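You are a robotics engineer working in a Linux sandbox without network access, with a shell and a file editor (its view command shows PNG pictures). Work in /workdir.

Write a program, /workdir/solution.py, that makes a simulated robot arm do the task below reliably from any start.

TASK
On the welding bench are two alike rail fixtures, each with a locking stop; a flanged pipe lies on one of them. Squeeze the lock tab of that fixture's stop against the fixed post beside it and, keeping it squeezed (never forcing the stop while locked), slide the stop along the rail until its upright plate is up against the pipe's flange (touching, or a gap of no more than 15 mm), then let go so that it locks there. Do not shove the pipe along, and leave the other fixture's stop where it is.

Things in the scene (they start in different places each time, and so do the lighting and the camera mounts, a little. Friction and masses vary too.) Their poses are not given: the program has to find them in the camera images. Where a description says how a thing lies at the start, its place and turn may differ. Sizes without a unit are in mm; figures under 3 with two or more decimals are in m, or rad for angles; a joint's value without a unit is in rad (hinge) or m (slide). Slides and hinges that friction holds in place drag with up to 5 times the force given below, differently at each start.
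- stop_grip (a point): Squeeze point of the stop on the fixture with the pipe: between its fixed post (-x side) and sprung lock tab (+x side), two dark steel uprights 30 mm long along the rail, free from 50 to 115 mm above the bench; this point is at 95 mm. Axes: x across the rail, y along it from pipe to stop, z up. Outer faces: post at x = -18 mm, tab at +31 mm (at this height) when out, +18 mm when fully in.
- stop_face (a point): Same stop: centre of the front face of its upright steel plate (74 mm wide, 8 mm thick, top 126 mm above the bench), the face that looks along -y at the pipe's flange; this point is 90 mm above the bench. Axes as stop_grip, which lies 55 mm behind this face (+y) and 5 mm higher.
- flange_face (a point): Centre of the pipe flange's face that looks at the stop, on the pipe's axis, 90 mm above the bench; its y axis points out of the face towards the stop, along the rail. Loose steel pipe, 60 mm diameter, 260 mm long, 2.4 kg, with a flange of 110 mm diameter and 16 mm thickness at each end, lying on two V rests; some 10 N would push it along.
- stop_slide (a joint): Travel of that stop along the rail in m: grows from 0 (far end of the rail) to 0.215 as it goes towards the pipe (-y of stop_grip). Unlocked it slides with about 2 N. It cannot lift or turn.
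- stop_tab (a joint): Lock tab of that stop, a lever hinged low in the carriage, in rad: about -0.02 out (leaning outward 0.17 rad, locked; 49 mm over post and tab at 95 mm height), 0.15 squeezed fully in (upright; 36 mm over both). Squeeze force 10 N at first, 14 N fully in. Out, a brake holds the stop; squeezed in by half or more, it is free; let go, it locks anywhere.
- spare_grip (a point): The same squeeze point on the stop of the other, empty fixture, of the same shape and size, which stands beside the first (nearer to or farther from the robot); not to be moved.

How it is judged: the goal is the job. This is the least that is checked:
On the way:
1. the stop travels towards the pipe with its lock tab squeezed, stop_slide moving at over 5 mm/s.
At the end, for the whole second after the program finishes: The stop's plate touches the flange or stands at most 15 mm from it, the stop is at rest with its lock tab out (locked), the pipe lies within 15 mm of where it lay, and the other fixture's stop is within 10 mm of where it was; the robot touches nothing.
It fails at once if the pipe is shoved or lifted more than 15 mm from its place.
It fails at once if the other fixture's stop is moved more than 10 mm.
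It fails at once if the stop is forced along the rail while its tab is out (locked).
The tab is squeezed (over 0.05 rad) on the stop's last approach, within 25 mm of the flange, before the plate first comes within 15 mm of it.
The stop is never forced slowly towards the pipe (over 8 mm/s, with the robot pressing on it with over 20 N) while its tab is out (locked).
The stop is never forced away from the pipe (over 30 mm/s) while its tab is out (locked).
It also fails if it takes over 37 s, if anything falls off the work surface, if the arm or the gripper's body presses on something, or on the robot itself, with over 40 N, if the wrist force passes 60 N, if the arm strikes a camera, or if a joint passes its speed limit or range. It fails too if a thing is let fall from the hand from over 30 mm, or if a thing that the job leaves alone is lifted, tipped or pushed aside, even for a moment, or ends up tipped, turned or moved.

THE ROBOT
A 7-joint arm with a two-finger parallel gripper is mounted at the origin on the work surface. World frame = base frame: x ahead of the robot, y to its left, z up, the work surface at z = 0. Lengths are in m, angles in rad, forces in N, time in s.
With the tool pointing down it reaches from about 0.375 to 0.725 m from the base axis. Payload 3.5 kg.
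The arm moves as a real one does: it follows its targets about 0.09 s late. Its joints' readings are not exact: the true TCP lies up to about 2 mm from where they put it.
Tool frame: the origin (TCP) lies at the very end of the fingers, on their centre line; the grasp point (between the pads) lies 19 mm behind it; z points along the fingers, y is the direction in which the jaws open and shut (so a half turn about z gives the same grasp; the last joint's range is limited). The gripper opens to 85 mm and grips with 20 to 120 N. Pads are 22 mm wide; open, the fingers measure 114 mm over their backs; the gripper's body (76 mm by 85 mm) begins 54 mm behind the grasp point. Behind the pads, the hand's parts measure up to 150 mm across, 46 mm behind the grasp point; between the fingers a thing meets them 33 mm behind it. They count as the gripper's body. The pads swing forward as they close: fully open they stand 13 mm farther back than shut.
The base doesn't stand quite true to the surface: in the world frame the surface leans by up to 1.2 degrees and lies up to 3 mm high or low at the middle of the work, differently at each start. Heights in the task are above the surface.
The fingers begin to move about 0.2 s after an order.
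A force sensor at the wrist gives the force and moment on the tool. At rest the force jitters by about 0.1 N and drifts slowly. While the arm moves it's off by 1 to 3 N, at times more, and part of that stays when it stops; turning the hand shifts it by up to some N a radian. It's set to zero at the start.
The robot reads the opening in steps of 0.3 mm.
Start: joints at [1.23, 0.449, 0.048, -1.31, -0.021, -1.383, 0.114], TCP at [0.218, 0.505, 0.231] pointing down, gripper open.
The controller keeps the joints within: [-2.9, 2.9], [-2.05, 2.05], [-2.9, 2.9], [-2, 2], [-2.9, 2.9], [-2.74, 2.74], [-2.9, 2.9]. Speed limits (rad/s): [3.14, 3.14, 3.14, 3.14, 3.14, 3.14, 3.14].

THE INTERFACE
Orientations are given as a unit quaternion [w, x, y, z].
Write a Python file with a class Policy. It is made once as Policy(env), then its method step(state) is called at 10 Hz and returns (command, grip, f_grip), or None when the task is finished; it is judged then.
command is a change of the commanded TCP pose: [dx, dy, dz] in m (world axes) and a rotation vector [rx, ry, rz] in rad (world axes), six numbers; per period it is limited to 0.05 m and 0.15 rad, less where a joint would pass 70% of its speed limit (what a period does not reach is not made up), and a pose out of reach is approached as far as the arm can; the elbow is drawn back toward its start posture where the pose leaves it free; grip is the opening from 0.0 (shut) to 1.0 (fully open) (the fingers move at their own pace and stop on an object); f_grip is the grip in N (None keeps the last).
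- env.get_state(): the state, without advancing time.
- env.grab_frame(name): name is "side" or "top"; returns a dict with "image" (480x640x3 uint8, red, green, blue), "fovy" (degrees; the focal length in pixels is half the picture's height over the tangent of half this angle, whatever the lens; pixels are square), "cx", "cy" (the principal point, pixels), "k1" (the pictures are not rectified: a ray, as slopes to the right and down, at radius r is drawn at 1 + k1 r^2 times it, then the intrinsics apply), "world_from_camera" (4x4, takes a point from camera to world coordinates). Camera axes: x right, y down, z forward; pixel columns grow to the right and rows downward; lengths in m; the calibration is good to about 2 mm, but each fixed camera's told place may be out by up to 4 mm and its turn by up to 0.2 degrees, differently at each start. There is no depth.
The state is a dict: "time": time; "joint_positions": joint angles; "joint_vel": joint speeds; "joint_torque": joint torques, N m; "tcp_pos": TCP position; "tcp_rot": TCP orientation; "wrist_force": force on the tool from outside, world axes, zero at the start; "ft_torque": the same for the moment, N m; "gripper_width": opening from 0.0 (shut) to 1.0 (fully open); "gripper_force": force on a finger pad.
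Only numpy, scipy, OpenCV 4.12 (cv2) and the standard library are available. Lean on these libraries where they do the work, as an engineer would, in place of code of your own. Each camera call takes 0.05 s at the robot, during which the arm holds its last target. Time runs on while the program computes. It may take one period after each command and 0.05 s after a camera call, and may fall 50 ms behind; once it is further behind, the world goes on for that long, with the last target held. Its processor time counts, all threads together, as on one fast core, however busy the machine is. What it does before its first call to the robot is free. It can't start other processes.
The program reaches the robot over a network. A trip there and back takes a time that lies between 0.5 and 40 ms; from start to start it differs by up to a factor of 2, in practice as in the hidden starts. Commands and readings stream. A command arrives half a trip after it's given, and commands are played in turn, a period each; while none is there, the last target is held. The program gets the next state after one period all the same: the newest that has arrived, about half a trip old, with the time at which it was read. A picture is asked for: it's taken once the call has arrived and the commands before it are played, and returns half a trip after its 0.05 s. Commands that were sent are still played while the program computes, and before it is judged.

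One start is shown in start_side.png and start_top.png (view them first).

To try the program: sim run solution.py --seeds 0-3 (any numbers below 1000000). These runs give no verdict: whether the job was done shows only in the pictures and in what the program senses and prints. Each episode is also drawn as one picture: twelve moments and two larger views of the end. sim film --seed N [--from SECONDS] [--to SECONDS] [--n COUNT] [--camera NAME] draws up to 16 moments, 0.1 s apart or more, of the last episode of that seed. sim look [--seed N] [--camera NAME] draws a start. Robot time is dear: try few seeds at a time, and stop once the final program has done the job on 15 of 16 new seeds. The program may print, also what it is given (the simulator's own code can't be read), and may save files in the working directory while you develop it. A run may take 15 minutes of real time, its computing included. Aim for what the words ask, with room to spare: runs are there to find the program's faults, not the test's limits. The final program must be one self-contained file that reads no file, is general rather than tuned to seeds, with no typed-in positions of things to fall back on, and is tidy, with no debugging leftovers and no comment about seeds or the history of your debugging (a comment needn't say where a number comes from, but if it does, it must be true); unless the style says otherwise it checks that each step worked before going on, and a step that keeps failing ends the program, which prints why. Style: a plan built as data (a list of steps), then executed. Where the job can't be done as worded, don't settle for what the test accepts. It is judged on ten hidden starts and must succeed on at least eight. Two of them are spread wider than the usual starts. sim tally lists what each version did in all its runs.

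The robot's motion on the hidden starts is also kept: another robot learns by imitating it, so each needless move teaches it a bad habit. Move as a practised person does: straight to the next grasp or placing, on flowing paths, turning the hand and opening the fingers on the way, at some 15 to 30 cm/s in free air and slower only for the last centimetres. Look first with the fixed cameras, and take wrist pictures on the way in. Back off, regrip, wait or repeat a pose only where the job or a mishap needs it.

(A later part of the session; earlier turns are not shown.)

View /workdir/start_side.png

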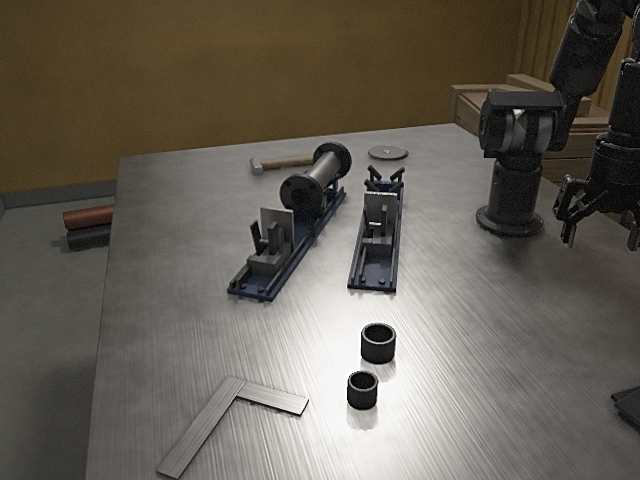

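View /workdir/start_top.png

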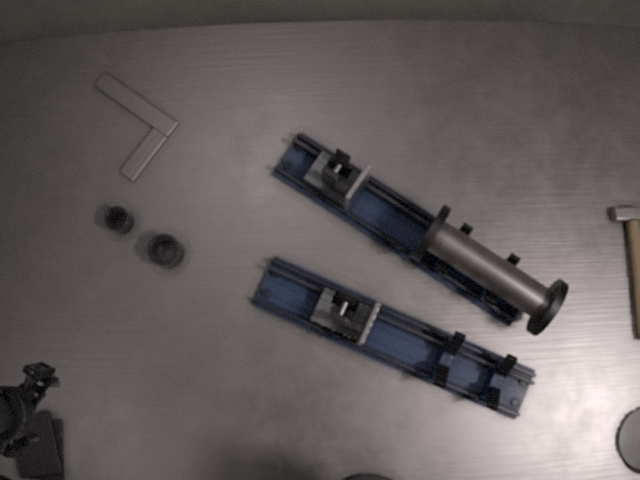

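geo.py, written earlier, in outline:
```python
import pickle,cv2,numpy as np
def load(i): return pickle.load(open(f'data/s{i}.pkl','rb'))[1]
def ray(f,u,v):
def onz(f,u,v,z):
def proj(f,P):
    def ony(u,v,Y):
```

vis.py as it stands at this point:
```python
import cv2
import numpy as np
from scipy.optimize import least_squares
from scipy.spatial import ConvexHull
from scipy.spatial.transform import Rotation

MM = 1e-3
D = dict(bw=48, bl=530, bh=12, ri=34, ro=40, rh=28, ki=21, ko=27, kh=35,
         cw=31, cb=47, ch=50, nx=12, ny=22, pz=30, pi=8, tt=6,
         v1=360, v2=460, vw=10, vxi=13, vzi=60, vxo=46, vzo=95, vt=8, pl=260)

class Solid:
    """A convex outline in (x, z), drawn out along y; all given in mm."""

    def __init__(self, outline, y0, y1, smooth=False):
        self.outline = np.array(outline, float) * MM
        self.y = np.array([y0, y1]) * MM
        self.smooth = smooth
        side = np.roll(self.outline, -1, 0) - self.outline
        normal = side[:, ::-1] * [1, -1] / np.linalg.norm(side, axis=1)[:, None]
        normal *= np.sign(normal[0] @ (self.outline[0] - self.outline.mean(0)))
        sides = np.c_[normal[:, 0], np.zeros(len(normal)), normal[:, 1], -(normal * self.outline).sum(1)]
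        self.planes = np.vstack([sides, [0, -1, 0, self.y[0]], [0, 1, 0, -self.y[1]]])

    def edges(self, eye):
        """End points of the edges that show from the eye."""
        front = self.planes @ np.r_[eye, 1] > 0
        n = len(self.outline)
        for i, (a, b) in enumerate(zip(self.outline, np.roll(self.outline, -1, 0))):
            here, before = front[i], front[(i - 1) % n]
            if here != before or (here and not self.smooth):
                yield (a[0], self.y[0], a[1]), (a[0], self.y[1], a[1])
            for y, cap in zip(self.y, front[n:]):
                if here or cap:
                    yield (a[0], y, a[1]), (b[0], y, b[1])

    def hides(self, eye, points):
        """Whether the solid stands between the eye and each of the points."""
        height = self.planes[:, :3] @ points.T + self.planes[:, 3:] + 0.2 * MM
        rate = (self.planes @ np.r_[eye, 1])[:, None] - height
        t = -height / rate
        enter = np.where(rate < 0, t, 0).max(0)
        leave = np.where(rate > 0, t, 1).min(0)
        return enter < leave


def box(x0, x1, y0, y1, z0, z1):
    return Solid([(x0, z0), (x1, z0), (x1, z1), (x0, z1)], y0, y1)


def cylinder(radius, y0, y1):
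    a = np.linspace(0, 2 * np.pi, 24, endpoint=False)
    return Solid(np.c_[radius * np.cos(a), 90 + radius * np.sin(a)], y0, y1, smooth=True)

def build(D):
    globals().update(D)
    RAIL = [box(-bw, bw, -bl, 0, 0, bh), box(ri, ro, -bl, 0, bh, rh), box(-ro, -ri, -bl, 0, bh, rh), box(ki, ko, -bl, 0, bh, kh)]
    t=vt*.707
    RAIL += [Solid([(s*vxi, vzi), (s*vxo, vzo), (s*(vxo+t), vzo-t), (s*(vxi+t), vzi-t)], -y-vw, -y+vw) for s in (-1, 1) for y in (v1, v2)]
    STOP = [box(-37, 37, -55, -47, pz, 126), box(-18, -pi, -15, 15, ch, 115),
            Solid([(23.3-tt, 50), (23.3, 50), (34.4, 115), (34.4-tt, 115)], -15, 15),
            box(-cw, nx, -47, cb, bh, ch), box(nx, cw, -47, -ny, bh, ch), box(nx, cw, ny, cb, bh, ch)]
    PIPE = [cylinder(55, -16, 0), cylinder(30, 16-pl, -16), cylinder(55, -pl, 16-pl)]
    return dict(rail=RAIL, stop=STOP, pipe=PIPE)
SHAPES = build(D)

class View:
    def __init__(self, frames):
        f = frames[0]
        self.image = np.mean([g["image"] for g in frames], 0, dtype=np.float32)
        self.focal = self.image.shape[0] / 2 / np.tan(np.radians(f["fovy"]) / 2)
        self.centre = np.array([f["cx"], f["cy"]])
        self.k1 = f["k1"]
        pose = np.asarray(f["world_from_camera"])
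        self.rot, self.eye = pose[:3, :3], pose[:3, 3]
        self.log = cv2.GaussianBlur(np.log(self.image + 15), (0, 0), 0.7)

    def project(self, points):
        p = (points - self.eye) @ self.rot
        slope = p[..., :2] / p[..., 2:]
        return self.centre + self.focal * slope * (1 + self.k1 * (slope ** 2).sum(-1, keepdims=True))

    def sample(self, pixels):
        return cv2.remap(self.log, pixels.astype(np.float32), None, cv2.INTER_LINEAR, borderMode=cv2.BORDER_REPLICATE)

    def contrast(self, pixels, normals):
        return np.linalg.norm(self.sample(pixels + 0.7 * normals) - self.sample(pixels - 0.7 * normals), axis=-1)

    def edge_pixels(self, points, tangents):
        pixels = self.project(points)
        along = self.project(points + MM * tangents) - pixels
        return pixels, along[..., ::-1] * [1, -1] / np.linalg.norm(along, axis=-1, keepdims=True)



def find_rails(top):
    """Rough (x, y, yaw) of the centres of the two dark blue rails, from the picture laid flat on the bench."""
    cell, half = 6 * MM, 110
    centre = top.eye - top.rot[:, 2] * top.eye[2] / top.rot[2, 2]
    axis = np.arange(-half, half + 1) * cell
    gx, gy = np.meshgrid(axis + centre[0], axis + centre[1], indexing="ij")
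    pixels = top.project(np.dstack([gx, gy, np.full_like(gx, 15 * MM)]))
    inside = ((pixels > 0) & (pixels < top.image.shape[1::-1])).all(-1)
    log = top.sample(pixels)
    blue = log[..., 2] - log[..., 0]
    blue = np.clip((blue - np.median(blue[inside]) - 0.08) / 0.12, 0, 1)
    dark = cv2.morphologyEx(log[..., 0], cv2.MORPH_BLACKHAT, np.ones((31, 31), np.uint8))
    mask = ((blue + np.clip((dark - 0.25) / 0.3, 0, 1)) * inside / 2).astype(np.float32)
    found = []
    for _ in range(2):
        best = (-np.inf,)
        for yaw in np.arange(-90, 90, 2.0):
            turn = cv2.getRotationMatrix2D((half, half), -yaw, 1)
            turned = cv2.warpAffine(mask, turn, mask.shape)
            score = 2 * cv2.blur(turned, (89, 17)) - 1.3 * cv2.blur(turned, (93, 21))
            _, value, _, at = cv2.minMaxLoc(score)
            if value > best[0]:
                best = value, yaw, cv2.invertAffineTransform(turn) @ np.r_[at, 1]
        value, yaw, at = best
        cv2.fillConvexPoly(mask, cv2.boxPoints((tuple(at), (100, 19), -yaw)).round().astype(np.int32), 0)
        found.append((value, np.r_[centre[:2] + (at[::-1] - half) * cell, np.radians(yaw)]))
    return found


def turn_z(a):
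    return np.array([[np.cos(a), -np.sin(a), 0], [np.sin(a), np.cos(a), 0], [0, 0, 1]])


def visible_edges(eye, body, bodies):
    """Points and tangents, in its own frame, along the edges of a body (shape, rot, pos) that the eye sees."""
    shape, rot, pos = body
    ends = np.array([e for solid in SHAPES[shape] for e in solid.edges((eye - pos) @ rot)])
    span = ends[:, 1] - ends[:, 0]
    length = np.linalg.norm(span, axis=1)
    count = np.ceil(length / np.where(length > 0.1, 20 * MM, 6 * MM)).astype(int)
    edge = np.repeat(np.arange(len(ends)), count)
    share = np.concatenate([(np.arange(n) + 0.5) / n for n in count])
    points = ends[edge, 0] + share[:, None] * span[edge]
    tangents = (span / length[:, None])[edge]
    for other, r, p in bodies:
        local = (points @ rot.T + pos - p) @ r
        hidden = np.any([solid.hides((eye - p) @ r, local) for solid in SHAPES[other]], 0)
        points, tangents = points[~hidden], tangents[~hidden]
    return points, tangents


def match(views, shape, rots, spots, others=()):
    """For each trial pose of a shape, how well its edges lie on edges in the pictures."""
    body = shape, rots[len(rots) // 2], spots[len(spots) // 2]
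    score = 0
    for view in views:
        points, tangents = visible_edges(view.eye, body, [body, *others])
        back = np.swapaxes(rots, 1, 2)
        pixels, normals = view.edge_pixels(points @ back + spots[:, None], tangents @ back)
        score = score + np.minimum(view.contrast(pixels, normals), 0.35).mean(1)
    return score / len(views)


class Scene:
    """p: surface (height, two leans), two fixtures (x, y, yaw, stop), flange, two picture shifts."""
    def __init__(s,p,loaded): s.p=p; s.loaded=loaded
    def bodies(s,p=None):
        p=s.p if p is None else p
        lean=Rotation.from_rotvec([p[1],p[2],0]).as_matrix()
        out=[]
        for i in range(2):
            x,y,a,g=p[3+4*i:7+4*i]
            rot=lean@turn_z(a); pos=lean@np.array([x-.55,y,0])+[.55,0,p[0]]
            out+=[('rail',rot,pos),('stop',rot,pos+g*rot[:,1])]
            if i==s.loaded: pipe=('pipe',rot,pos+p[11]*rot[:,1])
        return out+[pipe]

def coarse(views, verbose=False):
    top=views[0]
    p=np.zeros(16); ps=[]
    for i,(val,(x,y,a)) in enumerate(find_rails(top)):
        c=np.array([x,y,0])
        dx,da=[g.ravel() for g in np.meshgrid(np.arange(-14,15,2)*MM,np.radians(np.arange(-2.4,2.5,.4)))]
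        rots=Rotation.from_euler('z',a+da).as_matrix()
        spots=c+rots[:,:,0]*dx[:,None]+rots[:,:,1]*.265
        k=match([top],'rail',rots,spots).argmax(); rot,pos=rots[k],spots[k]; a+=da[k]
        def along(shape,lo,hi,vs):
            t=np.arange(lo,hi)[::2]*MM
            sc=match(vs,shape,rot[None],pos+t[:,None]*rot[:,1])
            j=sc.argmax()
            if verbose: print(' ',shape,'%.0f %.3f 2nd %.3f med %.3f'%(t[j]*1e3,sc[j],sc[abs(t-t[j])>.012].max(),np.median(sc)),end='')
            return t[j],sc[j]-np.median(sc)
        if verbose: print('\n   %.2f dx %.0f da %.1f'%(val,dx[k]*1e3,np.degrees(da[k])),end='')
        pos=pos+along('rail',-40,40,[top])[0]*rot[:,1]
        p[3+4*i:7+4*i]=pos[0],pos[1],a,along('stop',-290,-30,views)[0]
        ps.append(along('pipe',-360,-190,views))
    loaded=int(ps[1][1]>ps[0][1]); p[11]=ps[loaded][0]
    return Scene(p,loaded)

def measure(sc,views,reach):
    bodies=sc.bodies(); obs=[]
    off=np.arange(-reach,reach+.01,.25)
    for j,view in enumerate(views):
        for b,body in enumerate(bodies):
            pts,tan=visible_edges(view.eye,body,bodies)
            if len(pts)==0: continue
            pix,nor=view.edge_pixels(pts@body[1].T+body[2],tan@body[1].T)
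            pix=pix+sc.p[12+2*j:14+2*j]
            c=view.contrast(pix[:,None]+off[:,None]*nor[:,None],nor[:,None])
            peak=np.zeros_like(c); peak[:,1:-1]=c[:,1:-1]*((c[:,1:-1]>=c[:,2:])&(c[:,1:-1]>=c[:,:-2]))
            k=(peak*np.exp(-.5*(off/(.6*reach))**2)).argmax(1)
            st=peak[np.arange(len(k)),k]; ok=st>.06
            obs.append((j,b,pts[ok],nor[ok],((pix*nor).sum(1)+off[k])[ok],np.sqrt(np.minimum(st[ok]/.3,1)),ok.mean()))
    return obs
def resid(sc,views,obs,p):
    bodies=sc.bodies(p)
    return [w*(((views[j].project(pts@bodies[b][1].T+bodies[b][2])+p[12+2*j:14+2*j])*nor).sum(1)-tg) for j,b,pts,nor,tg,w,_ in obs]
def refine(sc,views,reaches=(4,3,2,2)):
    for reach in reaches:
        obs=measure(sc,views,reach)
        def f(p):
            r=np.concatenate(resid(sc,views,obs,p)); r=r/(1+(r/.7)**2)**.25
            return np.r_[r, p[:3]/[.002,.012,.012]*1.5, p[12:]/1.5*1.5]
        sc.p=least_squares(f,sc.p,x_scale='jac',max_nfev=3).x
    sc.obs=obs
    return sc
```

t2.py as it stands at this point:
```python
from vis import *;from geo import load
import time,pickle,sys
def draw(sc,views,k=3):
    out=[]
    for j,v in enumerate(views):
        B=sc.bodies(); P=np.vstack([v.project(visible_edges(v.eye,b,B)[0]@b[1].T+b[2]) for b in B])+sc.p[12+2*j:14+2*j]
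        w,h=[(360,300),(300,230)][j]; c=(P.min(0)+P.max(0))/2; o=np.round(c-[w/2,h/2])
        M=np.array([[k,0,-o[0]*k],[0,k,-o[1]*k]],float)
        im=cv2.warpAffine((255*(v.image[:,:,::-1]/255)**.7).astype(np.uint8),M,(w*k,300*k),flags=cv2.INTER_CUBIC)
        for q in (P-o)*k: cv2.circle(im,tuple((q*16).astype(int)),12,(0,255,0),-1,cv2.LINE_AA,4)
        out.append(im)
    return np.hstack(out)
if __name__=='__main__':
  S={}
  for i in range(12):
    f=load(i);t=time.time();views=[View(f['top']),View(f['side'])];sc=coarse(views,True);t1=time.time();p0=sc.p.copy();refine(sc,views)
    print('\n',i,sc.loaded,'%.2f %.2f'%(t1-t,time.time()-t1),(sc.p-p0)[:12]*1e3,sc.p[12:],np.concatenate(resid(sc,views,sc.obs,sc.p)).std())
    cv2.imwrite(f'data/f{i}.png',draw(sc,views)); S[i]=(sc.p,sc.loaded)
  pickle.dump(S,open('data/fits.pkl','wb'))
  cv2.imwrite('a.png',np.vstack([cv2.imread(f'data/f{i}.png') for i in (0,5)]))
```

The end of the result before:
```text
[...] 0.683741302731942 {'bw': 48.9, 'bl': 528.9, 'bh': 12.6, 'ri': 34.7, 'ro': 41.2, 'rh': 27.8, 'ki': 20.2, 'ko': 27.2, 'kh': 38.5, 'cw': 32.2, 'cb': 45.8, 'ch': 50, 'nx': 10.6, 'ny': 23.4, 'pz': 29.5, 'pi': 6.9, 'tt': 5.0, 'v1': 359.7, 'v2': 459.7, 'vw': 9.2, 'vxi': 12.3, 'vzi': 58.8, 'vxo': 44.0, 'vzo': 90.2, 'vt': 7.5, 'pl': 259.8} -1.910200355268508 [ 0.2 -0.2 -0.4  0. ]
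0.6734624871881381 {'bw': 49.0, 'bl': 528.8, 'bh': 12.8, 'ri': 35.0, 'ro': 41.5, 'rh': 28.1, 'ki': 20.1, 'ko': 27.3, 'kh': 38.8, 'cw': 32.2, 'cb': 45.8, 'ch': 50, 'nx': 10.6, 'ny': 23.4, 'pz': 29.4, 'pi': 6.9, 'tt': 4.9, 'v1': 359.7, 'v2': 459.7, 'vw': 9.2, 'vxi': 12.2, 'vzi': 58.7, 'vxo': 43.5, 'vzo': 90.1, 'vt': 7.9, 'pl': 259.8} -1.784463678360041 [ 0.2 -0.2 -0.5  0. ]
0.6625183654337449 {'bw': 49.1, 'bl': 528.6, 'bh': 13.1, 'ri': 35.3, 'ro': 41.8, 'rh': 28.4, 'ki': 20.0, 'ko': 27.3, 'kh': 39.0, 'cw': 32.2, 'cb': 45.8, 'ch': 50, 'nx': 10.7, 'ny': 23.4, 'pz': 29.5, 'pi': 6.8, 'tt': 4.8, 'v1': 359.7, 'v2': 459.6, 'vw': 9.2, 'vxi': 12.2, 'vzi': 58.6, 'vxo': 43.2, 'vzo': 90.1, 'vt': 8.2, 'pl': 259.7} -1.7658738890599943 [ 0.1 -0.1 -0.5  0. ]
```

```bash
cd /workdir; cat > solution.py <<'E'
"""Unlock the stop of the fixture that holds the pipe, slide it up to the flange and let it lock.

A model of both fixtures and the pipe is fitted to the edges in the two fixed cameras' pictures.
The job is a list of steps (PLAN), each of which checks its own result.
"""
from collections import namedtuple

import cv2
import numpy as np
from scipy.integrate import cumulative_trapezoid
from scipy.interpolate import BSpline
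from scipy.optimize import least_squares
from scipy.spatial.transform import Rotation

MM = 1e-3
PERIOD = 0.1

# Robot
FULL_OPENING = 85 * MM
TCP_BEYOND_GRASP = 19 * MM
WRIST_RANGE = 2.75

# Stop and pipe
GRIP_HEIGHT = 95 * MM
GRIP_TO_FACE = 55 * MM
SQUEEZED_WIDTH = 36 * MM
TAB_OUT_CENTRE = 8 * MM     # middle of post and tab, across the rail, while the tab is out
CLEAR_HEIGHT = 165 * MM     # TCP height that passes over plates and flanges

# Job
AIMED_GAP = 5 * MM
LARGEST_GAP = 13 * MM
OPENING = 76 * MM
GRIP_FORCE = 40.0
FREE_SPEED = 0.28
SLIDE_SPEED = 0.15
TURN_SPEED = 1.3
BUMP_FORCE = 15.0
JAM_FORCE = 25.0
YIELD = 0.04 * MM           # give per period and newton across the rail while the stop is held
ATTEMPTS = 3


class StepFailed(Exception):
    """A step did not have its intended result."""


def require(condition, reason):
    if not condition:
        raise StepFailed(reason)


# ---------------------------------------------------------------- model of the things

class Solid:
    """A convex outline in (x, z) drawn out along y, given in mm."""

    def __init__(self, outline, y0, y1, smooth=False):
        self.outline = np.array(outline, float) * MM
        self.y = np.array([y0, y1]) * MM
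        self.smooth = smooth
        side = np.roll(self.outline, -1, 0) - self.outline
        normal = side[:, ::-1] * [1, -1] / np.linalg.norm(side, axis=1)[:, None]
        normal *= np.sign(normal[0] @ (self.outline[0] - self.outline.mean(0)))
        sides = np.c_[np.insert(normal, 1, 0, axis=1), -(normal * self.outline).sum(1)]
        self.planes = np.vstack([sides, [0, -1, 0, self.y[0]], [0, 1, 0, -self.y[1]]])

    def edges(self, eye):
        """End points of the edges that face the eye."""
        front = self.planes @ np.r_[eye, 1] > 0
        n = len(self.outline)
        for i, (a, b) in enumerate(zip(self.outline, np.roll(self.outline, -1, 0))):
            here, before = front[i], front[(i - 1) % n]
            if here != before or (here and not self.smooth):
                yield (a[0], self.y[0], a[1]), (a[0], self.y[1], a[1])
            for y, cap in zip(self.y, front[n:]):
                if here or cap:
                    yield (a[0], y, a[1]), (b[0], y, b[1])

    def hides(self, eye, points):
        """Whether the solid stands between the eye and each of the points."""
        height = self.planes[:, :3] @ points.T + self.planes[:, 3:] + 0.2 * MM
        rate = (self.planes @ np.r_[eye, 1])[:, None] - height
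        crossing = -height / rate
        return np.where(rate < 0, crossing, 0).max(0) < np.where(rate > 0, crossing, 1).min(0)


def box(x0, x1, y0, y1, z0, z1):
    return Solid([(x0, z0), (x1, z0), (x1, z1), (x0, z1)], y0, y1)


def cylinder(radius, y0, y1):
    angle = np.linspace(0, 2 * np.pi, 24, endpoint=False)
    return Solid(np.c_[radius * np.cos(angle), 90 + radius * np.sin(angle)], y0, y1, smooth=True)


# Axes as stop_grip, z = 0 on the bench; y = 0 at the rail's far end, the squeeze point, the flange's face.
RAIL_LENGTH = 529
RAIL = [box(-49, 49, -RAIL_LENGTH, 0, 0, 13), box(20, 27, -RAIL_LENGTH, 0, 13, 39),
        box(35, 42, -RAIL_LENGTH, 0, 13, 29), box(-42, -35, -RAIL_LENGTH, 0, 13, 29)]
RAIL += [Solid([(12 * s, 58.5), (43 * s, 90), (49 * s, 84), (18 * s, 52.5)], y - 9, y + 9)
         for s in (-1, 1) for y in (-359.5, -459.5)]
STOP = [box(-37, 37, -55, -47, 30, 126), box(-18, -7, -15, 15, 50, 115),
        Solid([(18.3, 50), (23.3, 50), (34.4, 115), (29.4, 115)], -15, 15),
        box(-32, 11, -47, 45.5, 13, 50), box(11, 32, -47, -23, 13, 50), box(11, 32, 23, 45.5, 13, 50)]
PIPE = [cylinder(55, -16, 0), cylinder(30, -244, -16), cylinder(55, -260, -244)]
STOP_TRAVEL = np.arange(-290, -30, 2) * MM
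PIPE_TRAVEL = np.arange(-360, -200, 2) * MM


class Body(namedtuple("Body", "shape rot pos")):
    """A shape (a list of solids) at a pose in the world."""

    def to_world(self, points):
        return points @ self.rot.T + self.pos

    def to_local(self, points):
        return (points - self.pos) @ self.rot

    def carrying(self, shape, y):
        return Body(shape, self.rot, self.to_world(np.array([0, y, 0])))

    def visible_edges(self, eye, bodies):
        """Points and tangents, in its own frame, on its edges that none of the bodies hides."""
        ends = np.array([edge for solid in self.shape for edge in solid.edges(self.to_local(eye))])
        span = ends[:, 1] - ends[:, 0]
        length = np.linalg.norm(span, axis=1)
        count = np.ceil(length / np.where(length > 100 * MM, 20 * MM, 6 * MM)).astype(int)
        edge = np.repeat(np.arange(len(ends)), count)
        share = np.concatenate([(np.arange(n) + 0.5) / n for n in count])
        points = ends[edge, 0] + share[:, None] * span[edge]
        tangents = (span / length[:, None])[edge]
        for body in bodies:
            local_eye, local = body.to_local(eye), body.to_local(self.to_world(points))
            seen = ~np.any([solid.hides(local_eye, local) for solid in body.shape], 0)
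            points, tangents = points[seen], tangents[seen]
        return points, tangents


# ---------------------------------------------------------------- vision

class View:
    """One picture with its camera."""

    def __init__(self, frame):
        image = np.asarray(frame["image"], np.float32)
        self.size = np.array(image.shape[1::-1])
        self.focal = self.size[1] / 2 / np.tan(np.radians(frame["fovy"]) / 2)
        self.centre = np.array([frame["cx"], frame["cy"]])
        self.k1 = frame["k1"]
        pose = np.asarray(frame["world_from_camera"])
        self.rot, self.eye = pose[:3, :3], pose[:3, 3]
        self.log = cv2.GaussianBlur(np.log(image + 15), (0, 0), 0.7)

    def project(self, points):
        local = (points - self.eye) @ self.rot
        slope = local[..., :2] / local[..., 2:]
        return self.centre + self.focal * slope * (1 + self.k1 * (slope ** 2).sum(-1, keepdims=True))

    def edge_pixels(self, points, tangents):
        """Pixels of edge points and the edges' normals in the picture."""
        pixels = self.project(points)
        along = self.project(points + MM * tangents) - pixels
        return pixels, along[..., ::-1] * [1, -1] / np.linalg.norm(along, axis=-1, keepdims=True)

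    def sample(self, pixels):
        return cv2.remap(self.log, pixels.astype(np.float32), None, cv2.INTER_LINEAR,
                         borderMode=cv2.BORDER_REPLICATE)

    def contrast(self, pixels, normals):
        """Size of the colour step across each edge point."""
        step = self.sample(pixels + 0.7 * normals) - self.sample(pixels - 0.7 * normals)
        return np.sqrt(np.einsum("...i,...i", step, step))


def edge_score(contrast):
    """Mean contrast over the last axis, capped so that glints do not rule."""
    return np.minimum(contrast, 0.35).mean(-1)


def rough_rails(top):
    """(x, y, yaw) of the far ends of the two dark blue rails; the one that the pipe covers comes first."""
    cell, half = 6 * MM, 110
    centre = (top.eye - top.rot[:, 2] * top.eye[2] / top.rot[2, 2])[:2]
    axis = np.arange(-half, half + 1) * cell
    x, y = np.meshgrid(axis + centre[0], axis + centre[1], indexing="ij")
    pixels = top.project(np.dstack([x, y, np.full_like(x, 15 * MM)]))
    inside = ((pixels > 0) & (pixels < top.size)).all(-1)
    log = top.sample(pixels)
    blue = log[..., 2] - log[..., 0]
    blue = np.clip((blue - np.median(blue[inside]) - 0.08) / 0.12, 0, 1)
    dark = cv2.morphologyEx(log[..., 0], cv2.MORPH_BLACKHAT, np.ones((31, 31), np.uint8))
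    mask = ((blue + np.clip((dark - 0.25) / 0.3, 0, 1)) * inside / 2).astype(np.float32)

    def best_bar(yaw):
        turn = cv2.getRotationMatrix2D((half, half), -yaw, 1)
        turned = cv2.warpAffine(mask, turn, mask.shape)
        _, value, _, at = cv2.minMaxLoc(2 * cv2.blur(turned, (89, 17)) - 1.3 * cv2.blur(turned, (93, 21)))
        return value, yaw, cv2.invertAffineTransform(turn) @ np.r_[at, 1]

    rails = []
    for _ in range(2):
        value, yaw, at = max(map(best_bar, np.arange(-80, 81, 2.0)), key=lambda bar: bar[0])
        require(value > 0.2, "two rail fixtures were not seen")
        cv2.fillConvexPoly(mask, cv2.boxPoints((tuple(at), (100, 19), -yaw)).round().astype(np.int32), 0)
        yaw = np.radians(yaw)
        end = centre + (at[::-1] - half) * cell + RAIL_LENGTH * MM / 2 * np.array([-np.sin(yaw), np.cos(yaw)])
        rails.insert(0, np.r_[end, yaw])
    return rails


def scan_along(views, body, shifts, others=()):
    """The best of the shifts of a body along its rail, and by what factor it beats the typical one."""
    score = 0
    for view in views:
        points, tangents = body.visible_edges(view.eye, [body, *others])
        trials = body.to_world(points) + shifts[:, None, None] * body.rot[:, 1]
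        score = score + edge_score(view.contrast(*view.edge_pixels(trials, tangents @ body.rot.T)))
    return shifts[score.argmax()], score.max() / np.median(score)


def scan_across(top, bodies):
    """The sideways shift and turn of a fixture (rail first) that fit the picture best, as (x, y, yaw)."""
    rail = bodies[0]
    pivot = rail.to_world(np.array([0, -RAIL_LENGTH * MM / 2, 0]))
    edges = [(body, *body.visible_edges(top.eye, bodies)) for body in bodies]
    points = np.vstack([body.to_world(p) for body, p, _ in edges])
    pixels, normals = top.edge_pixels(points, np.vstack([t @ body.rot.T for body, _, t in edges]))
    motions = rail.rot[:, 0], np.cross([0, 0, 1], points - pivot)
    flows = np.array([((top.project(points + MM * m) - pixels) * normals).sum(1) / MM for m in motions])
    trials = np.dstack(np.meshgrid(np.arange(-16, 25, 2) * MM, np.radians(np.arange(-4, 4.1, 0.4)))).reshape(-1, 2)
    shift, turn = trials[best_offsets(top, pixels, normals, trials @ flows)]
    return np.r_[(shift * rail.rot[:, 0] + turn * np.cross([0, 0, 1], rail.pos - pivot))[:2], turn]


def best_offsets(view, pixels, normals, trials):
    """Index of the row of trials (offsets of the edge points along their normals) that fits best."""
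    reach = np.ceil(np.abs(trials).max())
    offsets = np.arange(-reach, reach + 0.1, 0.5)
    profile = view.contrast(pixels[:, None] + offsets[:, None] * normals[:, None], normals[:, None])
    return edge_score(profile[np.arange(len(pixels)), np.rint(2 * (trials + reach)).astype(int)]).argmax()


def match_edges(view, pixels, normals, search):
    """Offset along its normal from each edge point to the picture's edge, and that edge's contrast.

    The points are first shifted together, by up to `search` pixels, to where they fit best.
    """
    axis = np.arange(-search, search + 0.1, 0.5)
    trials = np.dstack(np.meshgrid(axis, axis)).reshape(-1, 2) @ normals.T
    start = trials[best_offsets(view, pixels, normals, trials)]
    near = np.arange(-2, 2.1, 0.25)
    offsets = start[:, None] + near
    profile = view.contrast(pixels[:, None] + offsets[..., None] * normals[:, None], normals[:, None])
    inner = profile[:, 1:-1]
    peaks = inner * (inner >= profile[:, 2:]) * (inner >= profile[:, :-2])
    best = (peaks * np.exp(-0.5 * (near[1:-1] / 1.2) ** 2)).argmax(1)
    return start + near[1:-1][best], peaks[np.arange(len(best)), best]


class Scene:
    """Both fixtures and the pipe, fitted to the top and side views."""

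    # Layout of the parameters. A fixture is (x, y, yaw, the stop's place along the rail).
    SURFACE, LOADED, SPARE, FLANGE, SHIFTS = slice(0, 3), slice(3, 7), slice(7, 11), 11, slice(12, 16)
    GRIP = 6
    SURFACE_SPREAD = np.array([2 * MM, 0.012, 0.012])   # height and two leans
    SHIFT_SPREAD = 1.5                                  # calibration error of a view, in pixels

    def __init__(self, views):
        self.views = views
        self.params = np.zeros(16)
        rails = rough_rails(views[0])
        self.middle = np.r_[np.mean(rails, 0)[:2], 0]
        for fixture, rail in zip((self.LOADED, self.SPARE), rails):
            self.place(fixture, rail)
        self.fit((5, 2))
        self.scan_stop_and_pipe()
        self.fit((2, 0, 0))

    def bodies_of(self, fixture, params):
        """Rail and stop of a fixture, and the pipe if it holds it."""
        height, lean_x, lean_y = params[self.SURFACE]
        x, y, yaw, grip = params[fixture]
        lean = cv2.Rodrigues(np.array([lean_x, lean_y, 0]))[0]
        rail = Body(RAIL, lean @ cv2.Rodrigues(np.array([0, 0, yaw]))[0],
                    lean @ ([x, y, 0] - self.middle) + self.middle + [0, 0, height])
        bodies = [rail, rail.carrying(STOP, grip)]
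        return bodies + [rail.carrying(PIPE, params[self.FLANGE])] if fixture == self.LOADED else bodies

    def bodies(self, params):
        return self.bodies_of(self.LOADED, params) + self.bodies_of(self.SPARE, params)

    @property
    def stop(self):
        return self.bodies(self.params)[1]

    @property
    def gap(self):
        return self.params[self.GRIP] - GRIP_TO_FACE - self.params[self.FLANGE]

    def place(self, fixture, rough):
        """Set a fixture from its rough pose by searching along and across its rail in turn."""
        top, own = self.views[:1], self.params[fixture]
        own[:3] = rough
        for _ in range(2):
            rail = self.bodies_of(fixture, self.params)[0]
            own[3] = scan_along(self.views, rail.carrying(STOP, STOP_TRAVEL.mean()),
                                STOP_TRAVEL - STOP_TRAVEL.mean())[0] + STOP_TRAVEL.mean()
            if fixture == self.LOADED:
                self.params[self.FLANGE] = scan_along(self.views, rail.carrying(PIPE, PIPE_TRAVEL.mean()),
                                                      PIPE_TRAVEL - PIPE_TRAVEL.mean())[0] + PIPE_TRAVEL.mean()
            own[:3] += scan_across(top[0], self.bodies_of(fixture, self.params))
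            rail, *carried = self.bodies_of(fixture, self.params)
            shift = scan_along(top, rail, np.arange(-30, 31, 2) * MM, carried)[0]
            own += shift * np.r_[rail.rot[:2, 1], 0, -1]
            if fixture == self.LOADED:
                self.params[self.FLANGE] -= shift

    def scan_stop_and_pipe(self):
        """Search the whole rail again for the stop and the pipe, and check that both stand out."""
        self.cl=[]
        for name, index, body, travel in ("stop", self.GRIP, 1, STOP_TRAVEL), ("pipe", self.FLANGE, 2, PIPE_TRAVEL):
            bodies = self.bodies(self.params)
            shift, clarity = scan_along(self.views, bodies.pop(body), travel - self.params[index], bodies)
            require(clarity > 1.3, f"the {name} was not recognised")
            self.params[index] += shift
            self.cl+=[shift*1e3,clarity]

    def fit(self, searches):
        """Match the model's edges to the pictures and adjust all parameters, once for each search range."""
        for search in searches:
            bodies, matches = self.bodies(self.params), []
            for v, view in enumerate(self.views):
                for b, body in enumerate(bodies):
                    points, tangents = body.visible_edges(view.eye, bodies)
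                    if len(points) < 10:
                        continue
                    pixels, normals = view.edge_pixels(body.to_world(points), tangents @ body.rot.T)
                    pixels += self.params[self.SHIFTS].reshape(2, 2)[v]
                    offsets, contrast = match_edges(view, pixels, normals, search)
                    weights = np.sqrt(np.minimum(contrast / 0.3, 1)) * (contrast > 0.06)
                    matches.append((v, b, points, normals, (pixels * normals).sum(1) + offsets, weights))
            self.params = least_squares(self.residuals, self.params, x_scale="jac", max_nfev=3, args=(matches,)).x

    def residuals(self, params, matches):
        bodies, shifts = self.bodies(params), params[self.SHIFTS].reshape(2, 2)
        misses = np.concatenate([
            weights * (((self.views[v].project(bodies[b].to_world(points)) + shifts[v]) * normals).sum(1) - found)
            for v, b, points, normals, found, weights in matches])
        priors = np.r_[params[self.SURFACE] / self.SURFACE_SPREAD, shifts.ravel() / self.SHIFT_SPREAD]
        return np.r_[misses / (1 + (misses / 0.7) ** 2) ** 0.25, 1.5 * priors]
E
cat > t3.py <<'E'
from solution import *;import solution as S;from geo import load
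import time,sys
def draw(sc,k=3):
    out=[]
    for j,v in enumerate(sc.views):
        B=sc.bodies(sc.params); P=np.vstack([v.project(b.to_world(b.visible_edges(v.eye,B)[0])) for b in B])+sc.params[12+2*j:14+2*j]
        w,h=[(360,300),(300,230)][j]; c=(P.min(0)+P.max(0))/2; o=np.round(c-[w/2,h/2])
        M=np.array([[k,0,-o[0]*k],[0,k,-o[1]*k]],float)
        im=cv2.warpAffine((255*((np.exp(v.log)[:,:,::-1]-15).clip(0,255)/255)**.7).astype(np.uint8),M,(w*k,300*k),flags=cv2.INTER_CUBIC)
        for q in (P-o)*k: cv2.circle(im,tuple((q*16).astype(int)),12,(0,255,0),-1,cv2.LINE_AA,4)
        out.append(im)
    return np.hstack(out)
if __name__=='__main__':
  rr=S.rough_rails; rng=np.random.default_rng(0)
  for i in range(12):
    f=load(i);res=[]
    for k in range(5):
        S.rough_rails=lambda t:[r+(k>1)*rng.uniform(-1,1,3)*[.006,.012,.015] for r in rr(t)]
        t=time.time();sc=Scene([View(f['top'][k%2]),View(f['side'][k%2])]);t=time.time()-t
        res.append(np.r_[sc.stop.to_world(np.array([0,0,.095])),sc.gap,sc.params[5],sc.stop.rot[2,1]]*1e3)
        if k==0: cv2.imwrite(f'data/f{i}.png',draw(sc)); print(i,'%.2f'%t,res[0],sc.params[:3]*1e3,sc.params[12:],np.round(sc.cl,2).tolist(),end=' ')
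    print('spread',np.ptp(res,axis=0))
  cv2.imwrite('a.png',np.vstack([cv2.imread(f'data/f{i}.png') for i in (0,8)]))
E
OMP_NUM_THREADS=1 python3 t3.py
```

View /workdir/a.png

```text
0 0.46 [378.5 231.2  97.1 132.2 428.8  13.5] [ 2.4 11.6  7.2] [-1.2 -2.9 -0.  -0. ] [0.68, 1.89, 0.05, 2.59] spread [0.2 0.6 0.2 0.1 0.9 0.5]
1 0.45 [614.   34.6  91.5  97.1  52.7   2. ] [-2.1  1.2 15.4] [-1.9  0.9 -0.7 -0.7] [6.54, 1.78, 6.56, 2.09] spread [0.6 0.5 0.2 0.1 0.5 0.6]
2 0.45 [442.2 132.3  92.3 118.3 -18.9  15.1] [-0.5 15.  -5. ] [ 0.6 -0.3 -0.4  1.1] [-1.2, 2.01, 0.2, 2.13] spread [0.1 0.2 0.3 0.2 0.5 0.4]
3 0.45 [632.3  95.8  93.7 133.4 141.    1.7] [ -2.4   4.1 -16.9] [ 0.9 -0.5  0.5 -1. ] [-2.02, 1.95, -1.68, 2.24] spread [0.2 0.7 0.2 0.4 0.6 1.7]
4 0.43 [569.8 146.   95.4  86.8  38.7   0.2] [-1.2 -0.4 16.3] [ 1.1  1.  -1.6  0.8] [-6.06, 2.0, -5.87, 2.68] spread [0.4 0.3 0.2 0.1 0.3 1.1]
5 0.44 [646.7 106.5  91.2  95.9 170.4  19.2] [-0.5 18.8  3.7] [ 0.1 -0.4 -1.  -0.3] [-0.75, 2.08, -1.84, 2.4] spread [0.4 0.9 0.2 0.3 0.8 0.7]
6 0.46 [480.  180.1  96.2 137.7 448.3   5.2] [ 0.3  0.2 11.6] [ 0.6  1.6  1.2 -0.1] [1.24, 1.83, 0.23, 2.44] spread [0.3 0.4 0.4 0.3 0.5 0.9]
7 0.47 [545.  177.4  94.3 103.  134.4  13. ] [ 1.  14.1 -6.9] [-0.9  0.3 -0.7 -0.6] [-0.06, 2.24, -0.11, 2.67] spread [0.2 0.2 0.3 0.1 0.3 0.2]
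8 0.47 [357.4 261.4  95.6 163.2 475.5   4. ] [-1.8 -0.6  9.8] [-0.2 -1.   0.  -1.2] [-1.46, 1.85, -1.3, 2.34] spread [0.3 0.4 0.1 0.2 0.9 0.5]
9 0.43 [ 703.6  -26.    88.9   97.4 -559.4   -9.5] [-4.5 -1.4 15.8] [ 1.  -1.7 -0.9  1. ] [-0.16, 1.97, 0.51, 2.49] spread [0.3 0.4 0.7 0.  0.2 0.8]
10 0.43 [ 627.7   90.4   92.3  144.5 -215.2    5.9] [-0.6  8.9 12.8] [ 0.9 -1.9 -0.7  0.7] [0.93, 2.1, 2.28, 2.07] spread [0.5 0.7 0.4 0.2 0.6 0.6]
11 0.44 [ 656.7   68.6   93.6  150.6 -601.2   -1.6] [-1.3 -4.1 -3.2] [-0.1  2.1 -2.   0. ] [-1.89, 1.86, -4.21, 2.45] spread [0.4 1.  0.2 0.2 0.3 0.5]
```

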